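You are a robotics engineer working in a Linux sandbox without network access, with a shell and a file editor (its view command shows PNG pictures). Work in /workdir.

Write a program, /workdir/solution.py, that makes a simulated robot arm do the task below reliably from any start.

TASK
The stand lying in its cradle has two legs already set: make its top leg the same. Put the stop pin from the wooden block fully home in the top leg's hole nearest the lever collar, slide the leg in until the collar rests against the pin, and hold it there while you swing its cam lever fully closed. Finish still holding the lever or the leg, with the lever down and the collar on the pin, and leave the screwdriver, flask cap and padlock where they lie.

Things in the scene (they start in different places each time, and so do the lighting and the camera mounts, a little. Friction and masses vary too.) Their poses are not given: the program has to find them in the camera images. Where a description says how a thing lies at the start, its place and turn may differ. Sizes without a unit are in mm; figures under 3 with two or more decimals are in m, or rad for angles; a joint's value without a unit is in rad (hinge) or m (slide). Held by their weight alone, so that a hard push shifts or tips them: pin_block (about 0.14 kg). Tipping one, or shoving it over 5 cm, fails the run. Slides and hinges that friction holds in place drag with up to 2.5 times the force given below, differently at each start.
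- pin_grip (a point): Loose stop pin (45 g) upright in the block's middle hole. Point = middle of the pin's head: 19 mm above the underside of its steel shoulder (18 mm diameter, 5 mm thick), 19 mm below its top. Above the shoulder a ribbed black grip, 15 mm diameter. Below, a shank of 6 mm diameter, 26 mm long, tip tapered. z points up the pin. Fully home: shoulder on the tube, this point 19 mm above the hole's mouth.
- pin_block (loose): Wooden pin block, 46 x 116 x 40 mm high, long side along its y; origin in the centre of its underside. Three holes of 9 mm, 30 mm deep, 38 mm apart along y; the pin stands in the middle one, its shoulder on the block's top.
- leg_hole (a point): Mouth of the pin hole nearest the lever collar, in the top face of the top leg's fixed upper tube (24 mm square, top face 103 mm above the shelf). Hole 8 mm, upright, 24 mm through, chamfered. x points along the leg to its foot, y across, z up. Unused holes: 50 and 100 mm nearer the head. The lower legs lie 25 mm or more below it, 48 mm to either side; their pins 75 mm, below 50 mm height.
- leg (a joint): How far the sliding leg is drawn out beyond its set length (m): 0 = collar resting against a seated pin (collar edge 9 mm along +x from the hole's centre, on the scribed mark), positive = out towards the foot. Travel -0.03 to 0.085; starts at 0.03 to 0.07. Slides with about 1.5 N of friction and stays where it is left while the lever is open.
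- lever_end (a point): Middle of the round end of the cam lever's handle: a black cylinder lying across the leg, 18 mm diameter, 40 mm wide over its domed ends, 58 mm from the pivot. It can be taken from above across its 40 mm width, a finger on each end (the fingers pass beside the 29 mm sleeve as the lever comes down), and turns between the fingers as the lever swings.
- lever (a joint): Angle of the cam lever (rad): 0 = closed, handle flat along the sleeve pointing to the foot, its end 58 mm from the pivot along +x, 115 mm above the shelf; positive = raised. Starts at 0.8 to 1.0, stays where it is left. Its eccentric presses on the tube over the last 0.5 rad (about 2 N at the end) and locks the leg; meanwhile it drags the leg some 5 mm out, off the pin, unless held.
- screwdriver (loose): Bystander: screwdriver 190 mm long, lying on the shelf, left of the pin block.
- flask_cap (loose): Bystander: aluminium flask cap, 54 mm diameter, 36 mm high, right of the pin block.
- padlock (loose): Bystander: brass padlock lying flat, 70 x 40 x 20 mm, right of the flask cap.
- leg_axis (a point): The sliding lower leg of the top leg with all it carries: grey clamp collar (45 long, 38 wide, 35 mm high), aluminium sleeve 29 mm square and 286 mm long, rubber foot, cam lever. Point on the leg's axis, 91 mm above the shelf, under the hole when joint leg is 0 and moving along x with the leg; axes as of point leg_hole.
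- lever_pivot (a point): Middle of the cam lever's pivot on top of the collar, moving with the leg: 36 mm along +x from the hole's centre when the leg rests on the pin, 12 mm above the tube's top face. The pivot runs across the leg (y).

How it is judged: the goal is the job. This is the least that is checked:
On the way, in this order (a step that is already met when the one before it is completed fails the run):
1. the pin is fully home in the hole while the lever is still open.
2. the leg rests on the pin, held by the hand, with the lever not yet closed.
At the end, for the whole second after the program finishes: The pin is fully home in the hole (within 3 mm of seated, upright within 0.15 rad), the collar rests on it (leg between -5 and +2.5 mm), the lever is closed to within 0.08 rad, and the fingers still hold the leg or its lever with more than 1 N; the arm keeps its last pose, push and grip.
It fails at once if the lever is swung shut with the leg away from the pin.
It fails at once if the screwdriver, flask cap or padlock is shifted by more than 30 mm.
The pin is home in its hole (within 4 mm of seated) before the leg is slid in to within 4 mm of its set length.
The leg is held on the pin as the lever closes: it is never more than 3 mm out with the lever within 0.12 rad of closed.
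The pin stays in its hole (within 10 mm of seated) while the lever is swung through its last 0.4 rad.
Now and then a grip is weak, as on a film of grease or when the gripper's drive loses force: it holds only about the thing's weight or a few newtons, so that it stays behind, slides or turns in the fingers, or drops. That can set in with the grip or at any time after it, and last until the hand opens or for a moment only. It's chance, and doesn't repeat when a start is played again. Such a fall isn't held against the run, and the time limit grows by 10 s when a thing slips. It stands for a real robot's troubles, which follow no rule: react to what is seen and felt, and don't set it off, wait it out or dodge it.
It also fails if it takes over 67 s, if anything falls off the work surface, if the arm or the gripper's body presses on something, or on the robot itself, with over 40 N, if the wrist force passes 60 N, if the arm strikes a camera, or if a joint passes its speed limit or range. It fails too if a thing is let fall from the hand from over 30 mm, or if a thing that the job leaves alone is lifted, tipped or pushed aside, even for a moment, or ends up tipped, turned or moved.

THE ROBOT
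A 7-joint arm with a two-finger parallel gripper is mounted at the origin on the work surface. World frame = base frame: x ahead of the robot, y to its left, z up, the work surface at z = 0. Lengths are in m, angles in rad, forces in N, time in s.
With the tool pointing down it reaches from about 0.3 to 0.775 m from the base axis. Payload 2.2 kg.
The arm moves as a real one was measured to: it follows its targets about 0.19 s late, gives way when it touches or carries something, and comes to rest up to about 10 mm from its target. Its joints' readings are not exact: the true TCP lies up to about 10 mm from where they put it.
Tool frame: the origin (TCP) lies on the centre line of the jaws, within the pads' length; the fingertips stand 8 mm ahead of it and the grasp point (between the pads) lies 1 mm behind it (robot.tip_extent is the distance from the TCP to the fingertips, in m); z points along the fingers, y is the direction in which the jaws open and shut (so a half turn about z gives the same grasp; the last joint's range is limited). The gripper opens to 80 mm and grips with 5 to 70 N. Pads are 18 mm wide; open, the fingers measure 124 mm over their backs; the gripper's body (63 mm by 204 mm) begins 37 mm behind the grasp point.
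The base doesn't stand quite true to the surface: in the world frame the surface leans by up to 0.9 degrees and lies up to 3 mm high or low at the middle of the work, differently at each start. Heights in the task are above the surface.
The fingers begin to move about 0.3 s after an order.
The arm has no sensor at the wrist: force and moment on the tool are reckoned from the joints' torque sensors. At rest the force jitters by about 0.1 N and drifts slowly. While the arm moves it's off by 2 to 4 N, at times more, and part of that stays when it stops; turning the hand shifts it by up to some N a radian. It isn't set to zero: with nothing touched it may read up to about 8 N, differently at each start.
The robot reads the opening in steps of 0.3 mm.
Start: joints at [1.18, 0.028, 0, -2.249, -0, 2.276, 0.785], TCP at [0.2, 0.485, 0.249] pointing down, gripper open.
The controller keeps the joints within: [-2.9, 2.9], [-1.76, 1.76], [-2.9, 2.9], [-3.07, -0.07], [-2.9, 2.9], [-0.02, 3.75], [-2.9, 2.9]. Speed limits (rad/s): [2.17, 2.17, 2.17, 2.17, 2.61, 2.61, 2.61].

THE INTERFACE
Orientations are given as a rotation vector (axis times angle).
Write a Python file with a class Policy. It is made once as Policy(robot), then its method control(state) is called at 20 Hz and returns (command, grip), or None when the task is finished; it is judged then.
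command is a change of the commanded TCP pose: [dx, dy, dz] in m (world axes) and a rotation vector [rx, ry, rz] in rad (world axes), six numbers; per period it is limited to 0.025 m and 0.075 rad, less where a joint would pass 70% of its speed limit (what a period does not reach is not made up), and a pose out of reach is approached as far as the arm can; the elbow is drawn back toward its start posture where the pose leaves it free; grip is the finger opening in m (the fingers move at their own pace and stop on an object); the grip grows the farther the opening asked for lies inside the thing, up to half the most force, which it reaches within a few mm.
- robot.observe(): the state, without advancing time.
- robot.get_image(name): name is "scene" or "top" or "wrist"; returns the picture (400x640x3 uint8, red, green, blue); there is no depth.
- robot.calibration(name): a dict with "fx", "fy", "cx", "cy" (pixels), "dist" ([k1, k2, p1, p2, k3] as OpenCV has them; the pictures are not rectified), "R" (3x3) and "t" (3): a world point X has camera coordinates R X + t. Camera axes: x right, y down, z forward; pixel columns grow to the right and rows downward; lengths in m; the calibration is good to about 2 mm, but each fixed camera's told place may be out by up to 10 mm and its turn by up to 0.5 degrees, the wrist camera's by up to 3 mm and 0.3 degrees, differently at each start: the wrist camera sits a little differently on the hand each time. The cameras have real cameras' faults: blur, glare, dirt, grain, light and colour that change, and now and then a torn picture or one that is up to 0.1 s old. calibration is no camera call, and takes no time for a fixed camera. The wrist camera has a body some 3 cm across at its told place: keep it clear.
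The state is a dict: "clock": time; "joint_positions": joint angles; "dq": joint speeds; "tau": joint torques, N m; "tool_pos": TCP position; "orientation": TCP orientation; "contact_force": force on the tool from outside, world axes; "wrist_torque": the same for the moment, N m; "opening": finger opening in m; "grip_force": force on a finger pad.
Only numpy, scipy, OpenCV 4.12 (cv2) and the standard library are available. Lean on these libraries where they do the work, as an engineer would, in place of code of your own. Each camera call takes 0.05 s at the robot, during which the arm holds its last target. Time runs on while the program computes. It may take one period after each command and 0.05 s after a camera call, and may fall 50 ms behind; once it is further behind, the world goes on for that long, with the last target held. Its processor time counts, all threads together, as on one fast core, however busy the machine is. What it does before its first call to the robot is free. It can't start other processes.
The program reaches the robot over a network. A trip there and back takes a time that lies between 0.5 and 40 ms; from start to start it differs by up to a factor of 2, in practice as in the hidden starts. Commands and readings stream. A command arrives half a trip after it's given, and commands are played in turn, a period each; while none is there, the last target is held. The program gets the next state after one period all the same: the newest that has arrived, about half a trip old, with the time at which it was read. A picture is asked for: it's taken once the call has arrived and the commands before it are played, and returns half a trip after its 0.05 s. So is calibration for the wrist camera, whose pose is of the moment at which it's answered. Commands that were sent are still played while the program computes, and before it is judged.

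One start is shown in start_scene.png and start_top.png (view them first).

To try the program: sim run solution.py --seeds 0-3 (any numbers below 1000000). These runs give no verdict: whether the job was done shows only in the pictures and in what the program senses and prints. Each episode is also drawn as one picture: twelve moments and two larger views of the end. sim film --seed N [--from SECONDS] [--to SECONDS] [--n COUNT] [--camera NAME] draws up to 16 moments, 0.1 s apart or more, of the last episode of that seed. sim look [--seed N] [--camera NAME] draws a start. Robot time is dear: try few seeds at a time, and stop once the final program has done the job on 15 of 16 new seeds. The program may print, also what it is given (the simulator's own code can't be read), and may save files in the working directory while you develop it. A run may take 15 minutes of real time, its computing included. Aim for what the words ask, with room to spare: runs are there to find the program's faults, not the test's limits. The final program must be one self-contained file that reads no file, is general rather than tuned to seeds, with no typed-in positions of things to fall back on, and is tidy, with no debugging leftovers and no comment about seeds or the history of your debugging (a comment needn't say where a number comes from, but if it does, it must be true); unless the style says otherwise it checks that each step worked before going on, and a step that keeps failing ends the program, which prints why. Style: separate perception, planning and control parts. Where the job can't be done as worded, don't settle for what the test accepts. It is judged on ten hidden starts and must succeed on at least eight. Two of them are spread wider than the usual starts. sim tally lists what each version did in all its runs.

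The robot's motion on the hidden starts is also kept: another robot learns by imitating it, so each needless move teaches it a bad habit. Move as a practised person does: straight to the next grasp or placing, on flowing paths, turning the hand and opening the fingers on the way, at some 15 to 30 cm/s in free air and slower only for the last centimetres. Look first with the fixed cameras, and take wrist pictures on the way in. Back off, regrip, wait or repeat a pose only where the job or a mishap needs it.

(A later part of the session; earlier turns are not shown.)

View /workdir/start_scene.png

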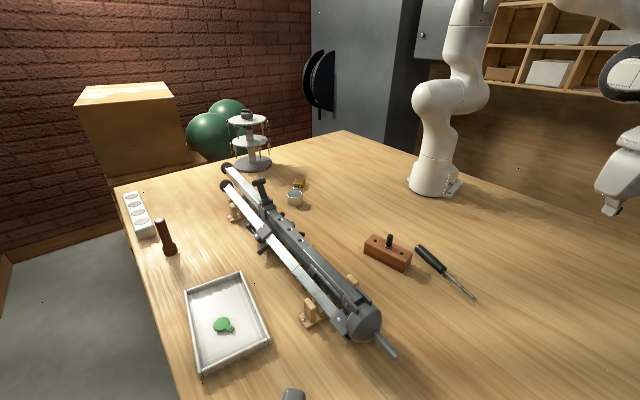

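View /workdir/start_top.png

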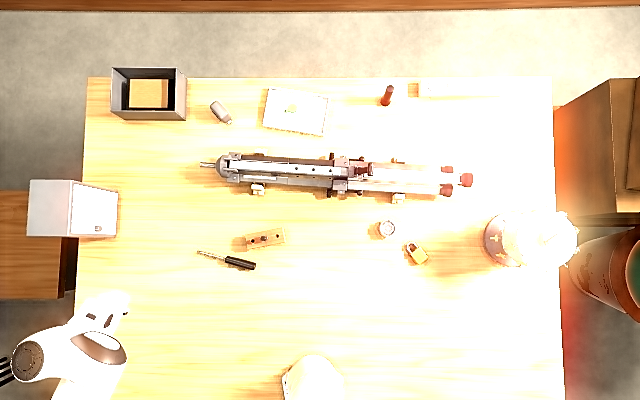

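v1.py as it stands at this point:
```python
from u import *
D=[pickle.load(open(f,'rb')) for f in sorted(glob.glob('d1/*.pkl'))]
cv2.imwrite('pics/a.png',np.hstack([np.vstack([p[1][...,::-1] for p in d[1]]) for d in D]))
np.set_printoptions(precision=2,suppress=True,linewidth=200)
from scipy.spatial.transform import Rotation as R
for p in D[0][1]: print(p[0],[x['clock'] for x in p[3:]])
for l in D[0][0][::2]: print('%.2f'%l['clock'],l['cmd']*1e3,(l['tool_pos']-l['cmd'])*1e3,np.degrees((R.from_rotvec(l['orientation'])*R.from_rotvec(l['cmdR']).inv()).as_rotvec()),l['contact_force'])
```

```bash
cd /workdir; cat > solution.py <<'E'
"""Set the top leg of the stand: pin into its hole, leg onto the pin, cam lever closed.

Perception turns pictures into poses, planning turns poses into hand placings, control moves
the arm, and Job runs the steps in order and checks each of them.
"""
from collections import deque, namedtuple

import cv2
import numpy as np
from scipy.spatial.transform import Rotation

# ----------------------------------------------------------------------------------------------
# Dimensions (m, rad) and small geometry
# ----------------------------------------------------------------------------------------------

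PERIOD = 0.05
TUBE_TOP = 0.103
HOLE_PITCH = 0.05
BLOCK_TOP = 0.04
BLOCK_PITCH = 0.038
PIN_HEAD = 0.038                        # underside of the shoulder to the top
PIN_SHANK = 0.026
PIVOT = np.array([0.036, 0.0, 0.012])   # from the hole, with the leg on the pin
LEVER_LENGTH = 0.058
KNOB_WIDTH = 0.04
PIN_WIDTH = 0.015

EX, EY, UP = np.eye(3)
FULL_CIRCLE = (0.0, 2 * np.pi)


class Failure(Exception):
    """A step that cannot be completed; its text says why."""


def rot_z(angle):
    c, s = np.cos(angle), np.sin(angle)
    return np.array([[c, -s, 0.0], [s, c, 0.0], [0.0, 0.0, 1.0]])


def unit(vectors):
    return vectors / np.maximum(np.linalg.norm(vectors, axis=-1, keepdims=True), 1e-12)


def limited(vector, length):
    return vector * min(1.0, length / max(np.linalg.norm(vector), 1e-12))


def cross(a, b):
    """np.cross for two single vectors, at a fraction of its cost."""
    return np.array([a[1] * b[2] - a[2] * b[1], a[2] * b[0] - a[0] * b[2],
                     a[0] * b[1] - a[1] * b[0]])


class Frame:
    """An origin and axes in the world."""

    def __init__(self, origin, axes):
        self.origin, self.axes = np.array(origin, float), axes

    @classmethod
    def level(cls, pose):
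        """From [x, y, z, yaw]."""
        return cls(pose[:3], rot_z(pose[3]))

    @property
    def yaw(self):
        return np.arctan2(self.axes[1, 0], self.axes[0, 0])

    @property
    def pose(self):
        return np.append(self.origin, self.yaw)

    def world(self, local):
        return self.origin + np.asarray(local) @ self.axes.T

    def local(self, world):
        return (np.asarray(world) - self.origin) @ self.axes


# ----------------------------------------------------------------------------------------------
# Perception: cameras
# ----------------------------------------------------------------------------------------------

class View:
    """A picture with the lens and the pose of the camera that took it."""

    def __init__(self, image, calibration):
        self.image = image
        self.R, self.t = np.array(calibration["R"]), np.array(calibration["t"])
        self.dist = np.array(calibration["dist"], float)
        self.K = np.array([[calibration["fx"], 0.0, calibration["cx"]],
                           [0.0, calibration["fy"], calibration["cy"]], [0.0, 0.0, 1.0]])
        self.eye = -self.R.T @ self.t

    def project(self, points):
        flat = np.ascontiguousarray(points, float).reshape(-1, 3)
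        pixels = cv2.projectPoints(flat, cv2.Rodrigues(self.R)[0], self.t, self.K, self.dist)[0]
        return pixels.reshape(np.shape(points)[:-1] + (2,))

    def plan(self, grid, lift=0.0):
        """The picture laid out on a level grid, raised by lift."""
        to_camera = np.column_stack([self.R @ grid.frame.axes[:, :2] * grid.step,
                                     self.R @ grid.frame.world(lift * UP) + self.t])
        maps = cv2.initUndistortRectifyMap(self.K, self.dist, np.linalg.inv(to_camera),
                                           np.eye(3), grid.size, cv2.CV_32FC1)
        return cv2.remap(self.image, *maps, cv2.INTER_LINEAR, borderMode=cv2.BORDER_REPLICATE)


class Grid:
    """Square cells in a level plane: columns along the frame's x, rows along its y."""

    def __init__(self, frame, step, size):
        self.frame, self.step, self.size = frame, step, size

    def point(self, column, row):
        return self.frame.world(np.stack([column, row, 0 * row], axis=-1) * self.step)

    def points(self):
        return self.point(*np.meshgrid(np.arange(self.size[0]), np.arange(self.size[1])))


def log_image(image):
    return np.log(image.astype(np.float32) + 12)


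def blurred(image, sigma):
    return cv2.GaussianBlur(image, (0, 0), sigma)


def peak(scores):
    return np.unravel_index(scores.argmax(), scores.shape)


# ----------------------------------------------------------------------------------------------
# Perception: rough places from the fixed cameras
# ----------------------------------------------------------------------------------------------

ACROSS_BENCH = -np.pi / 2   # yaw of the search grids; the stand's foot points roughly this way
STAND_STEP = 0.004
STAND_HALF = (112, 80)      # half the template's size in cells
STAND_TURNS = np.radians(np.arange(-36, 37, 2))
STAND_SHAPE = [             # x from, x to, half width, 1 = stand and 0 = bench; from the hole
    (-0.39, 0.44, 0.08, 0), (-0.35, 0.365, 0.043, 1), (-0.40, -0.35, 0.008, 1),
    (0.365, 0.41, 0.018, 1), (-0.01, 0.10, 0.06, 1)]


def stand_template(turn):
    columns, rows = np.meshgrid(*(np.arange(-n, n + 1) * STAND_STEP for n in STAND_HALF))
    x = columns * np.cos(turn) + rows * np.sin(turn)
    y = rows * np.cos(turn) - columns * np.sin(turn)
    template = np.full(x.shape, np.nan, np.float32)
    for start, end, half_width, value in STAND_SHAPE:
        template[(x >= start) & (x <= end) & (np.abs(y) <= half_width)] = value
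    template = np.nan_to_num(template - np.nanmean(template))
    return 2 * template / np.abs(template).sum()


STAND_TEMPLATES = [stand_template(turn) for turn in STAND_TURNS]


def greyness(plan):
    """Near 1 on grey and black things, near 0 on wood and where the picture is burnt out."""
    shades = log_image(plan)
    warmth = shades[..., 0] - shades[..., 2]
    wood = max(np.median(warmth[70:-60, 60:-55]), 0.25)
    burnt = np.clip((plan.min(axis=2).astype(np.float32) - 200) / 40, 0, 1)
    grey = np.clip(1.6 * (1 - warmth / wood), 0, 1)
    return (grey * (1 - burnt) + 0.2 * burnt).astype(np.float32)


def survey_stand(views):
    """The frame of the leg's hole, to a centimetre or two, or None."""
    grid = Grid(Frame.level([0.13, 0.73, 0.06, ACROSS_BENCH]), STAND_STEP, (355, 251))
    grey = sum(greyness(blurred(view.plan(grid), 0.8)) for view in views)
    scores = np.array([cv2.matchTemplate(grey, t, cv2.TM_CCORR) for t in STAND_TEMPLATES])
    if scores.max() < 0.35:
        return None
    turn, row, column = peak(scores)
    x, y, _ = grid.point(column + STAND_HALF[0], row + STAND_HALF[1])
    return centre_on_holes(views, Frame.level([x, y, TUBE_TOP, ACROSS_BENCH + STAND_TURNS[turn]]))


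def centre_on_holes(views, leg):
    """Shift the leg's frame onto the last of the three dark holes in its tube."""
    step = 0.002
    pitch = round(HOLE_PITCH / step)
    grid = Grid(Frame(leg.world([-0.17, -0.04, 0]), leg.axes), step, (126, 41))
    scores = 0
    for view in views:
        grey = blurred(log_image(view.plan(grid)).mean(axis=2), 1)
        dark = cv2.morphologyEx(grey, cv2.MORPH_BLACKHAT, np.ones((1, 9), np.uint8))
        dark = np.sqrt(np.minimum(dark, 0.6))
        holes = np.array([dark[:, :-2 * pitch], dark[:, pitch:-pitch], dark[:, 2 * pitch:]])
        score = holes.sum(axis=0) + 3 * holes.min(axis=0)
        scores = scores + (score + cv2.dilate(score, np.ones((7, 7), np.uint8))) / 2
    places = grid.points()[:, 2 * pitch:]
    scores = scores - 0.5 * ((leg.local(places)[..., :2] / [0.03, 0.015]) ** 2).sum(axis=2)
    return Frame(places[peak(scores)], leg.axes)


def dark_spots(grey, size, directions):
    """How much darker each cell is than its surroundings in so many of four directions."""
    diagonal = np.eye(size * 3 // 4 | 1, dtype=np.uint8)
    lines = [np.ones((1, size), np.uint8), np.ones((size, 1), np.uint8), diagonal,
             diagonal[::-1].copy()]
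    depths = [cv2.morphologyEx(grey, cv2.MORPH_BLACKHAT, line) for line in lines]
    return np.sort(depths, axis=0)[4 - directions]


def shifted(image, offset):
    return cv2.warpAffine(image, np.column_stack([np.eye(2), -offset]), image.shape[::-1])


def survey_block(views, leg):
    """The frame of the block's top, found as hole, pin, hole on reddish wood, or None."""
    grid = Grid(Frame.level([0.26, 0.36, BLOCK_TOP, ACROSS_BENCH]), 0.0025, (280, 160))
    turns = np.radians(np.arange(-90, 90, 6))
    offsets = np.column_stack([np.cos(turns), np.sin(turns)]) * BLOCK_PITCH / grid.step
    scores = np.zeros((len(turns),) + grid.size[::-1], np.float32)
    for view in views:
        top = view.plan(grid)
        holes = dark_spots(blurred(log_image(top).mean(axis=2), 0.8), 9, 4)
        pin = dark_spots(blurred(log_image(view.plan(grid, 0.022)[..., 0]), 1.5), 13, 2)
        holes, pin = np.sqrt(np.minimum(holes, 0.5)), np.sqrt(np.minimum(pin, 0.7))
        tint = blurred(log_image(top) - log_image(cv2.medianBlur(top, 71)), 2)
        red = cv2.blur(np.clip((tint[..., 0] - tint[..., 1]) / 0.12, 0, 1), (15, 15))
        for total, offset in zip(scores, offsets):
            score = np.cbrt(shifted(holes, offset) * shifted(holes, -offset) * pin) * (0.3 + red)
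            total += 0.3 * score + 0.7 * cv2.dilate(score, np.ones((9, 9), np.uint8))
    scores *= leg.local(grid.points())[..., 1] < -0.07
    if scores.max() < 0.45:
        return None
    turn, row, column = peak(scores)
    return Frame(grid.point(column, row), rot_z(ACROSS_BENCH + turns[turn]))


# ----------------------------------------------------------------------------------------------
# Perception: exact places from the wrist camera, by fitting outlines to edges
#
# An outline is an array of rows [point, tangent, shade]. Shade is 1 where the picture is darker
# to the left of the tangent, as the camera sees it, and 0 where either side may be the darker.
# ----------------------------------------------------------------------------------------------

def stroke(start, end, count, shade=0):
    start, end = np.asarray(start, float), np.asarray(end, float)
    rows = np.empty((count, 7))
    rows[:, :3] = start + (np.arange(count)[:, None] + 0.5) / count * (end - start)
    rows[:, 3:6], rows[:, 6] = unit(end - start), shade
    return rows


def arc(centre, u, v, radius, span, count, shade=0):
    angles = span[0] + (np.arange(count)[:, None] + 0.5) / count * (span[1] - span[0])
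    c, s = np.cos(angles), np.sin(angles)
    return np.hstack([centre + radius * (c * u + s * v), c * v - s * u, np.full((count, 1), shade)])


def flanks(start, end, radii, eye, count, shade=0):
    """The two sides of a cylinder or cone as seen from eye."""
    side = unit(cross(end - start, eye - start))
    return np.vstack([stroke(start + radii[0] * side, end + radii[1] * side, count, shade),
                      stroke(end - radii[1] * side, start - radii[0] * side, count, shade)])


def placed(rows, frame):
    return np.hstack([frame.world(rows[:, :3]), rows[:, 3:6] @ frame.axes.T, rows[:, 6:]])


TUBE_FACE = np.vstack(
    [arc(-i * HOLE_PITCH * EX, EX, EY, 0.005, FULL_CIRCLE, 18, 1) for i in range(3)]
    + [stroke([-0.11, y, 0], [0.025, y, 0], 14) for y in (-0.012, 0.012)]
    + [stroke([0.0083, 0.011, 0], [0.0083, -0.011, 0], 8, 1),       # the scribed mark
       stroke([0.0097, -0.011, 0], [0.0097, 0.011, 0], 8, 1)])
BLOCK_FACE = np.vstack(
    [arc(i * BLOCK_PITCH * EX, EX, EY, 0.0047, FULL_CIRCLE, 18, 1) for i in (-1, 1)]
    + [stroke([-0.058, y, 0], [0.058, y, 0], 10) for y in (-0.023, 0.023)]
    + [stroke([x, -0.023, 0], [x, 0.023, 0], 5) for x in (-0.058, 0.058)])


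def tube_outline(pose, eye):
    return placed(TUBE_FACE, Frame.level(pose))


def head_outline(base, axis, eye):
    """The pin's black grip, seen from above."""
    top = base + (PIN_HEAD - 0.0007) * axis
    side = unit(cross(axis, eye - base))
    return np.vstack([flanks(base + 0.007 * axis, top, (0.0073, 0.0073), eye, 8, 1),
                      arc(top, side, cross(axis, side), 0.0071, (0, np.pi), 10, 1)])


def block_outline(pose, eye):
    return np.vstack([placed(BLOCK_FACE, Frame.level(pose)), head_outline(pose[:3], UP, eye)])


def shank_outline(base, axis, eye):
    """The pin's shoulder and shank, which show below the fingers."""
    side = unit(cross(axis, eye - base))
    away = cross(axis, side)
    taper, tip = base - (PIN_SHANK - 0.004) * axis, base - PIN_SHANK * axis
    return np.vstack([arc(base, side, away, 0.009, (np.pi, 1.38 * np.pi), 8),
                      arc(base, side, away, 0.009, (1.62 * np.pi, 2 * np.pi), 8),
                      flanks(taper, base - 0.012 * axis, (0.003, 0.003), eye, 8),
                      arc(tip, side, away, 0.002, (np.pi, 2 * np.pi), 6)])


def knob_outline(centre, across, eye):
    """The round end of the lever."""
    out = unit(cross(across, eye - centre))
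    return np.vstack([
        flanks(centre - 0.013 * across, centre + 0.013 * across, (0.009, 0.009), eye, 12, 1),
        arc(centre + 0.0112 * across, out, across, 0.009, (0, np.pi), 10, 1),
        arc(centre - 0.0112 * across, out, across, 0.009, (np.pi, 2 * np.pi), 10, 1)])


Fit = namedtuple("Fit", "values support")   # support: the share of the outline lying on edges


class Edges:
    """The edges in a view, to which outlines are fitted."""

    def __init__(self, view):
        self.view = view
        grey = log_image(cv2.transform(view.image, np.array([[0.5, 0.5, 0.0]])))
        self.grey = blurred(grey, 0.9)
        half = blurred(cv2.resize(grey, None, fx=0.5, fy=0.5, interpolation=cv2.INTER_AREA), 1)
        dx, dy = cv2.Sobel(half, -1, 1, 0, scale=1 / 8), cv2.Sobel(half, -1, 0, 1, scale=1 / 8)
        steepness = np.sqrt(dx * dx + dy * dy + 0.03 ** 2)
        self.slope = cv2.merge([dx / steepness, dy / steepness])

    def fit(self, outline, guess, spread, radius, tries=(0.0,)):
        """Fit outline(values, eye), searching radius pixels about guess + each of tries.

        spread says how far each value may be from its guess.
        """
        eye = self.view.eye
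        guess, spread = np.asarray(guess, float), np.asarray(spread, float)
        starts = [guess + offset for offset in tries]
        matches = [self._slide(outline(start, eye), radius) for start in starts]
        best = np.argmax([score for score, _ in matches])
        values, shift = starts[best], matches[best][1]
        for reach in (None, 5, 3, 2):
            rows = outline(values, eye)
            pixels, normals = self._trace(rows)
            if reach in (None, 5):
                nudged = [outline(values + step, eye)[:, :3] for step in np.diag(spread / 100)]
                jacobian = 100 * ((self.view.project(nudged) - pixels) * normals).sum(axis=2).T
            seen = ((pixels > 3) & (pixels < np.array(self.grey.shape[::-1]) - 4)).all(axis=1)
            if reach:
                offsets, weights = self._nearest(pixels, normals, rows[:, 6], reach)
            else:
                offsets, weights = normals @ shift, np.ones(len(rows))
            step = self._solve(jacobian, offsets, weights * seen, (guess - values) / spread,
                               (reach or radius) / 3)
            values = values + step * spread
        on_edge = weights * seen * (np.abs(offsets - jacobian @ step) < 1.2)
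        return Fit(values, on_edge.sum() / max(seen.sum(), 0.7 * len(seen)))

    @staticmethod
    def _solve(jacobian, offsets, weights, prior, scale):
        """Linear least squares with Cauchy weights and a unit Gaussian prior."""
        step = np.zeros(len(prior))
        for _ in range(4):
            weighted = jacobian.T * 0.3 * weights / (1 + ((offsets - jacobian @ step) / scale) ** 2)
            step = np.linalg.solve(weighted @ jacobian + np.eye(len(prior)),
                                   weighted @ offsets + prior)
        return step

    def _trace(self, rows):
        """The outline's pixels, and its normals there, pointing to the brighter side."""
        pixels, ahead = self.view.project([rows[:, :3], rows[:, :3] + 1e-4 * rows[:, 3:6]])
        along = unit(ahead - pixels)
        return pixels, np.column_stack([-along[:, 1], along[:, 0]])

    def _slide(self, rows, radius):
        """The score and the pixel shift with which the outline best matches the edges."""
        pixels, normals = self._trace(rows)
        steps = np.arange(-(radius // 2), radius // 2 + 1, dtype=np.float32)
        shifts = np.stack(np.meshgrid(steps, steps), axis=-1).reshape(-1, 1, 2)
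        places = ((pixels - 0.5) / 2).astype(np.float32) + shifts
        slopes = cv2.remap(self.slope, places, None, cv2.INTER_NEAREST)
        normals = normals.astype(np.float32)
        rise = slopes[..., 0] * normals[:, 0] + slopes[..., 1] * normals[:, 1]
        shade = rows[:, 6].astype(np.float32)
        scores = (rise * shade + np.abs(rise) * (1 - shade) / 2).mean(axis=1)
        return scores.max(), 2 * shifts[scores.argmax(), 0]

    def _nearest(self, pixels, normals, shade, reach):
        """Distance along each normal to the best edge within reach, and its clearness (0 to 1)."""
        steps = np.arange(-reach - 1, reach + 1.01, 0.5)
        places = (pixels[:, None] + steps[:, None] * normals[:, None]).astype(np.float32)
        profiles = cv2.remap(self.grey, places, None, cv2.INTER_LINEAR,
                             borderMode=cv2.BORDER_REPLICATE)
        rise = profiles[:, 2:] - profiles[:, :-2]
        rise = np.where(shade[:, None] > 0, rise, np.abs(rise))
        before, here, after, steps = rise[:, :-2], rise[:, 1:-1], rise[:, 2:], steps[2:-2]
        peaks = here * (here >= before) * (here > after)
        best = np.arange(len(rise)), (peaks * np.exp(-(steps / reach) ** 2)).argmax(axis=1)
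        bend = np.minimum(before - 2 * here + after, -1e-6)[best]
        between = np.clip(0.25 * (before - after)[best] / bend, -0.25, 0.25)
        return steps[best[1]] + between, np.clip(peaks[best] / 0.03, 0, 1)


def sight_level(edges, outline, frame, rough, turn):
    """Fit a level thing near frame; rough says that only the fixed cameras have seen it."""
    if rough:
        tries = [np.array([0, 0, z, a]) for z in (-0.003, 0.009) for a in (-turn, 0, turn)]
        return edges.fit(outline, frame.pose, [0.02, 0.02, 0.01, 1.5 * turn], 50, tries)
    return edges.fit(outline, frame.pose, [0.005, 0.005, 0.003, turn / 2], 20)


def pin_axis(lean):
    """The pin's upward axis in the tool frame, when it leans so far between the pads."""
    return np.array([np.sin(lean), 0.0, -np.cos(lean)])


def sight_held_pin(edges, hand, held):
    """Fit held = [x, y, z, lean], the underside of the pin's shoulder in the tool frame."""
    def outline(values, eye):
        return shank_outline(hand.world(values[:3]), hand.axes @ pin_axis(values[3]), eye)
    return edges.fit(outline, held, [0.003, 0.003, 0.001, 0.02], 14)


def sight_knob(edges, leg, guess, spread, radius):
    return edges.fit(lambda centre, eye: knob_outline(centre, leg.axes[:, 1], eye),
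                     guess, spread, radius)


# ----------------------------------------------------------------------------------------------
# Planning
# ----------------------------------------------------------------------------------------------

PIN_GRASP = 0.022           # height of the TCP over the underside of the pin's shoulder
CARRY_HEIGHT = 0.105        # of the TCP over the tube's top face
PIN_OPENING = 0.042
KNOB_OPENING = 0.062


def pointing_down(yaw):
    return Rotation.from_matrix(rot_z(yaw) @ np.diag([1.0, -1.0, -1.0]))


def along_leg(leg, turn=0.0):
    """The hand pointing down with its jaws across the leg and its camera toward the head."""
    return pointing_down(leg.yaw + np.pi + turn)


def pin_grasp_turn(leg, pin):
    """The least turn from along_leg at which the gripper's body and camera clear the top leg."""
    corners = np.array([[x, y, 0] for x in (-0.032, 0.032) for y in (-0.102, 0.102)]
                       + [[0.09, y, 0] for y in (0.0, -0.04)])
    turns = np.radians(sorted(range(-90, 91, 5), key=lambda d: abs(d + 1)))
    reach = np.array([(corners @ rot_z(np.pi + turn).T)[:, 1].max() for turn in turns])
    clearance = -leg.local(pin)[1] - 0.02 - reach
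    return turns[np.argmax(clearance >= min(0.012, clearance.max()))]


def carry_waypoints(leg, pin):
    """From above the block to above the hole, passing beside the raised lever."""
    start = leg.local(pin) * [1, 1, 0] + CARRY_HEIGHT * UP
    points = [start, CARRY_HEIGHT * UP]
    if start[0] > 0.09 and abs(start[1]) * 0.07 / start[0] < 0.06:
        points.insert(1, [0.07, -0.07, CARRY_HEIGHT])
    return leg.world(np.array(points))


def lever_ray(angle):
    """Along the lever's handle, in the leg's frame."""
    return np.array([np.cos(angle), 0.0, np.sin(angle)])


def knob_place(drawn, angle):
    """The lever's end in the leg's frame, with the leg drawn out so far."""
    return PIVOT + drawn * EX + LEVER_LENGTH * lever_ray(angle)


def leg_setting(knob):
    """How far the leg is drawn out and the lever raised: the inverse of knob_place."""
    angle = np.arcsin(np.clip((knob[2] - PIVOT[2]) / LEVER_LENGTH, -1, 0.97))
    return knob[0] - knob_place(0.0, angle)[0], angle


# ----------------------------------------------------------------------------------------------
# Control
# ----------------------------------------------------------------------------------------------

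class Arm:
    """Leads a smooth reference pose and makes the hand follow it in spite of joint friction.

    Its motions are generators that yield one (command, grip) per period.
    """

    ACCELERATION = 0.7
    TURN_RATE = 1.0
    LAGS = np.linspace(0.08, 0.34, 6)   # the hand follows the mean of the targets so long ago
    GAIN, INTEGRAL_GAIN, MOST_TRIM = 0.6, 4.0, 0.016

    def __init__(self, state):
        self.states = deque(maxlen=40)
        self.sense(state)
        self.reference, self.velocity = self.position.copy(), np.zeros(3)
        self.attitude = self.goal_attitude = Rotation.from_rotvec(state["orientation"])
        self.turn_rate, self.spin = self.TURN_RATE, np.zeros(3)
        self.sent = self.reference.copy()
        self.trail = deque([(self.clock, *self.reference)], maxlen=20)
        self.trim = np.zeros(3)         # what friction is found to take off the targets
        self.push = np.zeros(3)         # offset of the target that presses the hand on something
        self.exact = np.eye(3)          # projects on the directions in which the trim is kept up
        self.grip = state["opening"]

    def sense(self, state):
        self.states.append(state)
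        self.clock, self.opening = state["clock"], state["opening"]
        self.position = np.array(state["tool_pos"])
        self.hand = Frame(self.position, Rotation.from_rotvec(state["orientation"]).as_matrix())

    def hand_at(self, clock):
        """The tool frame a moment ago."""
        clocks = [state["clock"] for state in self.states]
        late = int(np.clip(np.searchsorted(clocks, clock), 1, len(clocks) - 1))
        pair = self.states[late - 1], self.states[late]
        share = np.clip((clock - clocks[late - 1]) / max(clocks[late] - clocks[late - 1], 1e-6), 0, 1)
        turn = Rotation.from_rotvec([state["orientation"] for state in pair])
        return Frame((1 - share) * pair[0]["tool_pos"] + share * pair[1]["tool_pos"],
                     turn.mean([1 - share, share]).as_matrix())

    def force(self, periods=3):
        return np.mean([state["contact_force"] for state in list(self.states)[-periods:]], axis=0)

    def travel(self, periods):
        """How far the hand has moved in the last so many periods."""
        return self.position - self.states[-1 - periods]["tool_pos"]

    def turn_to(self, attitude, duration):
        """Have the hand turn to attitude in about so long, along with the following motions."""
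        self.goal_attitude = attitude
        angle = (attitude * self.attitude.inv()).magnitude()
        self.turn_rate = np.clip(angle / duration, 0.1, self.TURN_RATE)

    def drive(self, velocity):
        """One period of bringing the reference up to velocity."""
        self.velocity += limited(velocity - self.velocity, self.ACCELERATION * PERIOD)
        self.reference = self.reference + self.velocity * PERIOD
        return self._command()

    def toward(self, target, speed, end_speed=0.0, axis=None):
        """One period toward target; given an axis, the error across it is taken out first."""
        gap = target - self.reference
        aside = np.zeros(3) if axis is None else gap - axis * (gap @ axis)
        return self.drive(self._approach(gap - aside, speed, end_speed)
                          + self._approach(aside, 0.2, 0.0))

    def glide(self, target, speed, within=0.001, end_speed=0.0):
        """Head for target, and keep moving once it is within so far."""
        while np.linalg.norm(target - self.reference) > within:
            yield self.toward(target, speed, end_speed)

    def hold(self, duration):
        for _ in range(round(duration / PERIOD)):
            yield self.drive(np.zeros(3))

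    def relax(self):
        """Take the hand's present place as the reference, with no push."""
        self.reference, self.velocity = self.position.copy(), np.zeros(3)
        self.trail = deque([(self.clock, *self.reference)], maxlen=20)
        self.push, self.trim, self.exact = np.zeros(3), np.zeros(3), np.eye(3)

    def _approach(self, gap, speed, end_speed):
        distance = np.linalg.norm(gap)
        braking = end_speed + min(np.sqrt(1.2 * self.ACCELERATION * distance), 7 * distance)
        return unit(gap) * min(speed, braking)

    def _command(self):
        trail = np.array(self.trail)
        due = [np.interp(self.clock - self.LAGS, trail[:, 0], trail[:, i]).mean() for i in (1, 2, 3)]
        calm = 1 / (1 + (np.linalg.norm(self.travel(min(2, len(self.states) - 1))) / 0.015) ** 2)
        error = calm * self.exact @ limited(due - self.position, 0.008)
        self.trim = limited(self.trim + self.INTEGRAL_GAIN * PERIOD * error, self.MOST_TRIM)
        self.trail.append((self.clock, *self.reference))
        step = limited(self.reference + self.trim + self.GAIN * error + self.push - self.sent, 0.02)
        self.sent = self.sent + step
        to_turn = (self.goal_attitude * self.attitude.inv()).as_rotvec()
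        self.spin += limited(limited(5 * to_turn, self.turn_rate) - self.spin, 3 * PERIOD)
        self.attitude = Rotation.from_rotvec(self.spin * PERIOD) * self.attitude
        return np.concatenate([step, self.spin * PERIOD]), self.grip


class Cameras:
    """Takes pictures; a wrist picture is given the pose the hand had when it was taken."""

    PICTURE_AGE = 0.05

    def __init__(self, robot, arm):
        self.robot, self.arm = robot, arm
        self.lens = robot.calibration("wrist")
        self.mount_R = np.array(self.lens["R"]) @ arm.hand.axes
        self.mount_t = np.array(self.lens["R"]) @ arm.hand.origin + self.lens["t"]

    def fixed(self):
        return [View(self.robot.get_image(name), self.robot.calibration(name))
                for name in ("top", "scene")]

    def wrist(self):
        """The edges in a new wrist picture, and the tool frame at that moment."""
        image = self.robot.get_image("wrist")
        self.arm.sense(self.robot.observe())
        hand = self.arm.hand_at(self.arm.clock - self.PICTURE_AGE)
        R = self.mount_R @ hand.axes.T
        return Edges(View(image, dict(self.lens, R=R, t=self.mount_t - R @ hand.origin))), hand


# ----------------------------------------------------------------------------------------------
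# The job
# ----------------------------------------------------------------------------------------------
#JOB
E
cp solution.py head.py
cat > job1.py <<'E'
class Job:
    def __init__(self, robot):
        self.arm = Arm(robot.observe())
        self.cameras = Cameras(robot, self.arm)

    def run(self):
        arm=self.arm
        views=self.cameras.fixed()
        self.leg=survey_stand(views); self.block=survey_block(views,self.leg)
        arm.sense(self.cameras.robot.observe())
        turn=pin_grasp_turn(self.leg,self.block.origin)
        arm.turn_to(along_leg(self.leg,turn),1.5); arm.grip=PIN_OPENING
        yield from arm.glide(self.block.world([0,0,.15]),.28,.04,.08)
        heights=[.15,.125,.1]; rough=True
        while True:
            target=self.block.world(PIN_GRASP*UP); h=arm.position[2]-self.block.origin[2]
            yield arm.toward(target,.12 if arm.reference[2]-target[2]>.03 else .06,axis=UP)
            if heights and h<heights[0]:
                heights.pop(0); e,hand=self.cameras.wrist()
                f=sight_level(e,block_outline,self.block,rough,.1); note('block',f)
                if f.support>.45: self.block=Frame.level(f.values); rough=False
            if np.linalg.norm(arm.position-target)<.003: break
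        note('close',arm.hand.local(self.block.origin))
        arm.grip=0.
        while arm.states[-1]['grip_force']<10 and arm.opening>.005: yield arm.toward(target,.05)
        yield from arm.hold(.1)
        held=np.append(arm.hand.local(self.block.origin),0); note('gripped',held,arm.opening); held[1]=0
        way=carry_waypoints(self.leg,self.block.origin)
        up=arm.reference+.03*UP
        yield from arm.glide(up,.08,.004,.08)
        arm.turn_to(along_leg(self.leg),1.2)
        yield from arm.glide(way[0],.22,.035,.1)
        e,hand=self.cameras.wrist(); f=sight_held_pin(e,hand,held); note('held',f)
        held=f.values
        for p in way[1:]: yield from arm.glide(p,.22,.02,.04)
        heights=[.105,.09,.075,.065]; rough=True
        while True:
            tip=arm.hand.axes@(held[:3]-PIN_SHANK*pin_axis(held[3]))
            target=self.leg.origin-tip; h=arm.position[2]-self.leg.origin[2]
            yield arm.toward(target-.01*UP,.05 if arm.reference[2]-target[2]>.015 else .03,axis=UP)
            if heights and h<heights[0]:
                heights.pop(0); e,hand=self.cameras.wrist()
                f=sight_level(e,tube_outline,self.leg,rough,.03); note('tube',f)
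                if f.support>.45: self.leg=Frame.level(f.values); rough=False; arm.turn_to(along_leg(self.leg),.4)
                note('held',sight_held_pin(e,hand,held))
            if arm.position[2]-target[2]<.008: zero=arm.force(6)
            if arm.reference[2]<target[2]-.004: break
        note('enter',self.leg.local(arm.position+tip)); arm.exact=np.zeros((3,3))
        while (arm.force()-zero)[2]<9 and arm.reference[2]>target[2]-.05:
            yield arm.drive(-.04*UP)
        note('seat',self.leg.local(arm.hand.world(held[:3])),arm.force()-zero)
        e,hand=self.cameras.wrist()
        if self.leg.local(arm.hand.world(held[:3]))[2]>.005: return
        arm.relax(); arm.grip=KNOB_OPENING
        while arm.opening<.03: yield arm.drive(0*UP)
        knob=self.leg.world(knob_place(.05,.9))
        yield from arm.glide(arm.reference+.03*UP,.12,.015,.1)
        e,hand=self.cameras.wrist()
        yield from arm.glide(self.leg.world([.085,0,.115]),.18,.02,.03)
        e,hand=self.cameras.wrist()
        looks=3; rough=True
        while True:
            target=knob-.001*UP
            yield arm.toward(target if not rough else self.leg.world([.11,0,.11]),.06,axis=UP)
            if looks and self.leg.local(arm.position)[0]>.085:
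                looks-=1; e,hand=self.cameras.wrist()
                f=sight_knob(e,self.leg,knob,[.02,.005,.005],70 if rough else 20); note('knob',f,self.leg.local(f.values))
                if f.support>.3: knob=f.values; rough=False
                yield arm.toward(target,.06,axis=UP);yield arm.toward(target,.06,axis=UP)
            if not looks and rough: return
            if np.linalg.norm(arm.position-target)<.003: break
        arm.grip=0.
        while arm.states[-1]['grip_force']<10 and arm.opening>.005: yield arm.toward(target,.05)
        yield from arm.hold(.1)
        off=arm.hand.local(knob); here=lambda:self.leg.local(arm.hand.world(off))
        drawn,angle=leg_setting(here()); note('grabbed',off,arm.opening,drawn,angle)
        zero=arm.force(); A=self.leg.axes
        arm.exact=np.outer(UP,UP)
        e,hand=self.cameras.wrist()
        while (arm.force()-zero)@A[:,0]<8 and leg_setting(self.leg.local(arm.reference))[0]>-.025:
            yield arm.drive(-A[:,0]*(.07 if leg_setting(self.leg.local(arm.reference))[0]>.005 else .03))
        drawn,angle=leg_setting(here()); note('onpin',drawn,angle,(arm.force()-zero)@A)
        e,hand=self.cameras.wrist()
        pivot=arm.position-LEVER_LENGTH*A@lever_ray(angle); arm.relax()
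        while angle>-.25:
            angle-=.7*PERIOD; r=A@lever_ray(max(angle,0)); t=A@lever_ray(angle+np.pi/2)
            arm.reference=pivot+LEVER_LENGTH*A@lever_ray(angle); arm.push=-.012*r
            arm.exact=np.outer(t,t)*(angle>0); arm.trim=t*(t@arm.trim)
            yield arm._command()
            note('sw',angle,leg_setting(here()),np.linalg.norm(arm.position-pivot),(arm.force()-zero)@A,arm.opening)
        yield from arm.hold(.5)
        note('end',leg_setting(here()),(arm.force()-zero)@A)
        e,hand=self.cameras.wrist()

class Policy:
    def __init__(self, robot):
        self.job = Job(robot)
        self.steps = self.job.run()

    def control(self, state):
        self.job.arm.sense(state)
        try:
            return next(self.steps, None)
        except Failure as failure:
            print("Stopped:", failure)
            return None
E
cat > devtail.py <<'E'

import pickle,time,os
np.set_printoptions(precision=4,suppress=True,linewidth=200)
_L=dict(log=[],fits=[],pics=[],fixed=[],notes=[]); _P=[]
def note(*a):
    a=[round(float(x),4) if isinstance(x,(float,np.floating)) else np.array(x) if type(x)==tuple else '%s %.2f'%(x.values,x.support) if isinstance(x,Fit) else x for x in a]
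    s='%.2f '%_P[0].job.arm.clock+' '.join(map(str,a)); _L['notes'].append(s)
_fit=Edges.fit
def fit(self,outline,*a,**k):
    f=_fit(self,outline,*a,**k); _L['fits'].append((len(_L['pics'])-1,outline(f.values,self.view.eye),f.values,f.support)); return f
Edges.fit=fit
_w=Cameras.wrist
def wrist(self):
    e,h=_w(self); v=e.view
    _L['pics'].append(dict(clock=self.arm.clock,image=v.image,cal=dict(self.lens,R=v.R,t=v.t),hand=(h.origin,h.axes),states=list(self.arm.states)[-8:],mount=(self.mount_R,self.mount_t))); return e,h
Cameras.wrist=wrist
_f=Cameras.fixed
def fixed(self):
    V=_f(self); _L['fixed'].append([(v.image,dict(R=v.R,t=v.t,dist=v.dist,fx=v.K[0,0],fy=v.K[1,1],cx=v.K[0,2],cy=v.K[1,2])) for v in V]); return V
Cameras.fixed=fixed
_Policy=Policy
class Policy(_Policy):
    def control(self,state):
        if not _P: _P.append(self)
        try: c=super().control(state)
        except Exception:
            import traceback; traceback.print_exc(); note(traceback.format_exc()); c=None
        a=self.job.arm
        _L['log'].append(dict(state,ref=a.reference.copy(),sent=a.sent.copy(),trim=a.trim.copy(),grip=a.grip))
        if c is None or state['clock']>75:
            name='%d'%(time.time()*1e3%1e9); pickle.dump(_L,open('/workdir/runs/%s.pkl'%name,'wb')); print('LOG',name); return None
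        return c
E
mkdir -p runs; cat > go.sh <<'E'
#!/bin/bash
# usage: go.sh source seeds
cat $1 devtail.py $3 > dev.py
sim run dev.py --seeds $2 > last.txt
python3 - <<'P'
import re,os
seed=None
for l in open('last.txt'):
    m=re.match(r'seed (\d+):',l)
    if m: seed=m[1]
    m=re.search(r'LOG (\d+)',l)
    if m: os.replace(f'runs/{m[1]}.pkl',f'runs/s{seed}.pkl')
    elif 'printed:' not in l: print(l.rstrip().replace('(forces smoothed over 0.04 s; joint_speed as a share of its limit)',''))
P
E
chmod +x go.sh; cat > show.py <<'E'
import sys,pickle,cv2,numpy as np
from head import View
def L(s): return pickle.load(open(f'runs/s{s}.pkl','rb'))
def tile(d,i,z=1.5,x0=130,x1=390):
    p=d['pics'][i]; v=View(p['image'],p['cal'])
    im=cv2.resize((255*(v.image[:,x0:x1,::-1]/255.)**.7).astype(np.uint8),None,fx=z,fy=z,interpolation=cv2.INTER_CUBIC); y=30
    for k,rows,val,sup in d['fits']:
        if k==i:
            for u,sh in zip(v.project(rows[:,:3]),rows[:,6]): cv2.circle(im,tuple(np.int32((u+.5-[x0,0])*z)),1,(0,255,0) if sh else (0,0,255),-1)
            cv2.putText(im,'%.2f'%sup,(3,y),0,.5,(255,0,0),2); y+=16
    cv2.putText(im,'%d t%.1f'%(i,p['clock']),(3,14),0,.5,(255,0,255),2); return im
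def sheet(ims,n,f='pics/a.png'):
    ims=ims+[ims[0]*0]*(-len(ims)%n); cv2.imwrite(f,np.vstack([np.hstack(ims[i:i+n]) for i in range(0,len(ims),n)]))
if __name__=='__main__':
    d=L(sys.argv[1]); print('\n'.join(d['notes'])); sheet([tile(d,i,1.2) for i in range(len(d['pics']))],6)
E
cat head.py job1.py > v1s.py; ./go.sh v1s.py 0-1; python3 show.py 1;python3 show.py 0
```

View /workdir/pics/a.png

```text
seed 0: ran (18.84 s, 0.15 s of it while the program computed)
  peaks : {'wrist_N': 18.75, 'joint_speed': 0.39}
seed 1: ran (19.59 s, 0.15 s of it while the program computed)
  peaks : {'wrist_N': 16.38, 'joint_speed': 0.37}
seed 0 drawn, picture: /workdir/pics/film_53_0.png
seed 1 drawn, picture: /workdir/pics/film_53_1.png
2 run
3.10 block [ 0.4761 -0.0819  0.045  -1.7706] 0.60
3.28 block [ 0.4762 -0.0816  0.0448 -1.7765] 0.70
3.52 block [ 0.4762 -0.0813  0.0447 -1.7763] 0.67
4.47 close [0.0002 0.0016 0.0201]
5.22 gripped [ 0.0017 -0.0011  0.0202  0.    ] 0.0142
6.10 held [ 0.0015 -0.0009  0.0201 -0.0003] 0.52
8.03 tube [ 0.639   0.1195  0.1061 -1.3551] 0.81
8.03 held [-0.0008  0.0038  0.0201  0.0016] 0.46
8.17 tube [ 0.6391  0.1197  0.1064 -1.3561] 0.81
8.17 held [ 0.0003  0.0042  0.0201 -0.0007] 0.56
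8.65 tube [ 0.6385  0.1203  0.1059 -1.354 ] 0.81
8.65 held [ 0.0022 -0.0014  0.0202 -0.    ] 0.63
8.83 tube [ 0.6384  0.1205  0.106  -1.3561] 0.74
8.83 held [ 0.0015 -0.0011  0.0201 -0.0033] 0.41
9.33 enter [-0.0002 -0.0005  0.0039]
10.43 seat [-0.0003  0.0016  0.001 ] [-3.8291 -2.0167  9.517 ]
12.32 knob [0.6621 0.0033 0.1608] 0.64 [ 0.1195 -0.0019  0.0548]
12.55 knob [0.6614 0.0035 0.1603] 0.57 [ 0.1192 -0.0025  0.0543]
12.78 knob [0.6609 0.0051 0.1608] 0.64 [ 0.1175 -0.0027  0.0548]
14.33 grabbed [-0.0001 -0.0023 -0.0019] 0.0382 0.0424 0.8303
15.97 onpin -0.0025 0.8905 [ 6.7844 -5.5082  1.3387]
16.10 sw 0.8555 [-0.0029  0.9222] 0.0579 [ 7.73   -5.7689  2.1223] 0.0382
16.15 sw 0.8205 [-0.003   0.9323] 0.0579 [ 8.2927 -6.0204  2.5282] 0.0382
16.20 sw 0.7855 [-0.0029  0.9332] 0.0579 [ 7.7361 -5.7198  3.1145] 0.0382
16.25 sw 0.7505 [-0.0028  0.9254] 0.0579 [ 6.6139 -5.2516  3.501 ] 0.0382
16.30 sw 0.7155 [-0.0028  0.9123] 0.058 [ 5.0187 -4.608   4.1396] 0.0382
16.35 sw 0.6805 [-0.0027  0.8943] 0.0581 [ 4.3763 -4.103   4.3845] 0.0382
16.40 sw 0.6455 [-0.0025  0.872 ] 0.0582 [ 3.9952 -3.9536  4.9998] 0.0382
16.45 sw 0.6105 [-0.0024  0.8468] 0.0584 [ 3.8334 -3.7823  5.8871] 0.0382
16.50 sw 0.5755 [-0.0022  0.819 ] 0.0585 [ 3.4412 -3.7726  6.6596] 0.0382
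16.55 sw 0.5405 [-0.0021  0.7891] 0.0587 [ 2.9503 -3.6344  7.609 ] 0.0382
16.60 sw 0.5055 [-0.0019  0.757 ] 0.0588 [ 2.5151 -3.7045  8.4062] 0.0382
16.65 sw 0.4705 [-0.0018  0.7225] 0.059 [ 2.1589 -3.8118  9.2775] 0.0382
16.70 sw 0.4355 [-0.0016  0.6836] 0.0592 [ 2.3184 -4.1817  9.8459] 0.0382
16.75 sw 0.4005 [-0.0015  0.64  ] 0.0594 [ 2.6348 -4.4928 10.1464] 0.0382
16.80 sw 0.3655 [-0.0013  0.5913] 0.0596 [ 3.4868 -4.6333 10.283 ] 0.0382
16.85 sw 0.3305 [-0.0011  0.5392] 0.0599 [ 3.6342 -4.2124 10.1307] 0.0382
16.90 sw 0.2955 [-0.001   0.4857] 0.0601 [ 4.122  -3.7928  9.7693] 0.0382
16.95 sw 0.2605 [-0.0008  0.433 ] 0.0604 [ 4.2118 -3.6335  9.3973] 0.0382
17.00 sw 0.2255 [-0.0007  0.3826] 0.0605 [ 4.9313 -3.8108  9.1742] 0.0382
17.05 sw 0.1905 [-0.0006  0.3362] 0.0607 [ 5.4554 -3.7505  9.4657] 0.0382
17.10 sw 0.1555 [-0.0005  0.2946] 0.0609 [ 5.9328 -3.4569  9.4551] 0.0382
17.15 sw 0.1205 [-0.0004  0.2568] 0.061 [ 5.9623 -3.122   9.6066] 0.0382
17.20 sw 0.0855 [-0.0004  0.2229] 0.0612 [ 5.7699 -3.0049  9.3491] 0.0382
17.25 sw 0.0505 [-0.0003  0.1918] 0.0612 [ 5.7307 -2.8949  9.3985] 0.0382
17.30 sw 0.0155 [-0.0003  0.162 ] 0.0613 [ 6.3043 -2.7724  9.2253] 0.0382
17.35 sw -0.0195 [-0.0002  0.1324] 0.0614 [ 6.9817 -2.4738  8.7336] 0.0382
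17.40 sw -0.0545 [-0.0002  0.1016] 0.0615 [ 7.6981 -2.2073  8.3746] 0.0382
17.45 sw -0.0895 [-0.0001  0.0695] 0.0616 [ 7.916  -1.9109  7.973 ] 0.0382
17.50 sw -0.1245 [-0.      0.0357] 0.0617 [ 8.3426 -1.7628  7.8662] 0.0382
17.55 sw -0.1595 [0.     0.0001] 0.0618 [ 8.5578 -1.7126  7.5975] 0.0382
17.60 sw -0.1945 [ 0.0001 -0.0379] 0.0619 [ 8.8028 -1.3867  7.4107] 0.0382
17.65 sw -0.2295 [ 0.0002 -0.0769] 0.062 [ 8.6112 -2.1684 10.1337] 0.0382
17.70 sw -0.2645 [ 0.0003 -0.0788] 0.0621 [ 7.9818 -4.2157 12.4499] 0.0382
18.20 end [ 0.0002 -0.0782] [ 7.4734 -6.5707 15.0441]
2.63 block [ 0.4403  0.0425  0.0477 -0.9707] 0.81
2.86 block [ 0.4403  0.043   0.0482 -0.9697] 0.80
3.09 block [ 0.4409  0.0437  0.0477 -0.9697] 0.80
3.89 close [0.0023 0.0018 0.0223]
4.64 gripped [-0.0009 -0.0016  0.0206  0.    ] 0.0142
5.53 held [-0.001   0.0014  0.0206 -0.0095] 0.89
7.15 tube [ 0.6385  0.1029  0.1127 -1.7772] 0.70
7.15 held [-0.0006  0.0012  0.0206 -0.0103] 0.89
7.28 tube [ 0.6387  0.103   0.1126 -1.7747] 0.64
7.28 held [-0.0005  0.0013  0.0206 -0.0067] 0.87
7.45 tube [ 0.6387  0.103   0.1122 -1.7763] 0.62
7.45 held [-0.0005  0.0012  0.0206 -0.0087] 0.89
7.93 tube [ 0.6386  0.103   0.1114 -1.7813] 0.56
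7.93 held [-0.0006  0.0013  0.0206 -0.0143] 0.89
8.33 enter [-0.0006  0.001   0.0003]
9.38 seat [-0.0008  0.0003  0.0018] [-7.9694 -2.8833  9.682 ]
11.29 knob [ 0.6081 -0.0253  0.1716] 0.47 [ 0.1318 -0.003   0.0601]
11.53 knob [ 0.6068 -0.0275  0.1692] 0.55 [ 0.1342 -0.0038  0.0577]
11.76 knob [ 0.6071 -0.0271  0.1693] 0.46 [ 0.1337 -0.0036  0.0579]
13.21 grabbed [ 0.0001  0.0012 -0.0026] 0.0382 0.0622 0.9123
15.08 onpin -0.002 0.9983 [ 7.6668 -2.3512  0.8658]
15.21 sw 0.9633 [-0.0021  0.9989] 0.058 [ 9.4833 -2.8001  1.5848] 0.0382
15.26 sw 0.9283 [-0.0021  0.9984] 0.058 [10.0624 -2.871   1.7835] 0.0382
15.31 sw 0.8933 [-0.0021  0.993 ] 0.058 [ 9.3938 -3.1486  3.0563] 0.0382
15.36 sw 0.8583 [-0.0021  0.9899] 0.058 [ 8.1178 -3.5286  4.5367] 0.0382
15.41 sw 0.8233 [-0.0021  0.9884] 0.058 [ 6.7641 -3.8623  6.0062] 0.0382
15.46 sw 0.7883 [-0.0021  0.9843] 0.058 [ 6.0334 -3.8112  6.3625] 0.0382
15.51 sw 0.7533 [-0.002   0.9727] 0.0581 [ 5.6528 -3.6778  6.5225] 0.0382
15.56 sw 0.7183 [-0.0019  0.954 ] 0.0581 [ 5.2978 -3.3638  6.7206] 0.0382
15.61 sw 0.6833 [-0.0018  0.9285] 0.0582 [ 4.6585 -2.8976  7.2215] 0.0382
15.66 sw 0.6483 [-0.0017  0.8977] 0.0583 [ 3.7273 -2.0135  7.4501] 0.0382
15.71 sw 0.6133 [-0.0015  0.8632] 0.0584 [ 2.5152 -1.4935  8.3762] 0.0382
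15.76 sw 0.5783 [-0.0014  0.8251] 0.0585 [ 1.6823 -1.4026  8.9034] 0.0382
15.81 sw 0.5433 [-0.0013  0.7846] 0.0586 [ 1.54   -2.1001  9.6466] 0.0382
15.86 sw 0.5083 [-0.0012  0.7404] 0.0587 [ 1.8709 -3.0826  9.7698] 0.0382
15.91 sw 0.4733 [-0.0011  0.691 ] 0.0588 [ 2.1988 -4.0462  9.9283] 0.0382
15.96 sw 0.4383 [-0.001   0.6367] 0.0589 [ 2.2316 -4.3756 10.0077] 0.0382
16.01 sw 0.4033 [-0.0009  0.58  ] 0.059 [ 2.2546 -4.4371 10.0672] 0.0382
16.06 sw 0.3683 [-0.0008  0.5227] 0.0592 [ 2.7171 -4.1814  9.9934] 0.0382
16.11 sw 0.3333 [-0.0006  0.4678] 0.0593 [ 3.3401 -4.314   9.9746] 0.0382
16.16 sw 0.2983 [-0.0005  0.4173] 0.0594 [ 4.0326 -4.334   9.6106] 0.0382
16.21 sw 0.2633 [-0.0005  0.3724] 0.0595 [ 4.6665 -4.3626  9.4685] 0.0382
16.26 sw 0.2283 [-0.0004  0.3327] 0.0596 [ 5.3505 -4.4304  9.69  ] 0.0382
16.31 sw 0.1933 [-0.0004  0.2983] 0.0597 [ 5.9994 -4.5825 10.0229] 0.0382
16.36 sw 0.1583 [-0.0003  0.2679] 0.0597 [ 6.5394 -5.0787 10.3247] 0.0382
16.41 sw 0.1233 [-0.0003  0.2401] 0.0598 [ 6.903  -5.2     9.9724] 0.0382
16.46 sw 0.0883 [-0.0003  0.2138] 0.0598 [ 7.2442 -4.9716  9.8186] 0.0382
16.51 sw 0.0533 [-0.0002  0.1871] 0.0598 [ 7.1955 -4.3473  9.3834] 0.0382
16.56 sw 0.0183 [-0.0002  0.1587] 0.0599 [ 7.3376 -3.8428  9.217 ] 0.0382
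16.61 sw -0.0167 [-0.0002  0.1278] 0.0599 [ 7.253  -3.6128  8.8657] 0.0382
16.66 sw -0.0517 [-0.0002  0.0935] 0.0599 [ 7.5683 -3.811   8.6748] 0.0382
16.71 sw -0.0867 [-0.0001  0.056 ] 0.06 [ 7.5813 -4.0894  8.2286] 0.0382
16.76 sw -0.1217 [-0.0001  0.0171] 0.06 [ 7.7652 -4.1839  7.5862] 0.0382
16.81 sw -0.1567 [-0.     -0.0234] 0.0601 [ 7.958  -3.746   6.7761] 0.0382
16.86 sw -0.1917 [ 0.0001 -0.0654] 0.0602 [ 8.0915 -3.653   8.4597] 0.0382
16.91 sw -0.2267 [ 0.0001 -0.0737] 0.0602 [ 8.8287 -4.9767 11.6835] 0.0382
16.96 sw -0.2617 [ 0.0001 -0.0715] 0.0602 [ 9.4125 -6.6987 15.1366] 0.0382
17.46 end [ 0.     -0.0718] [10.6421 -7.1926 16.1733]
```

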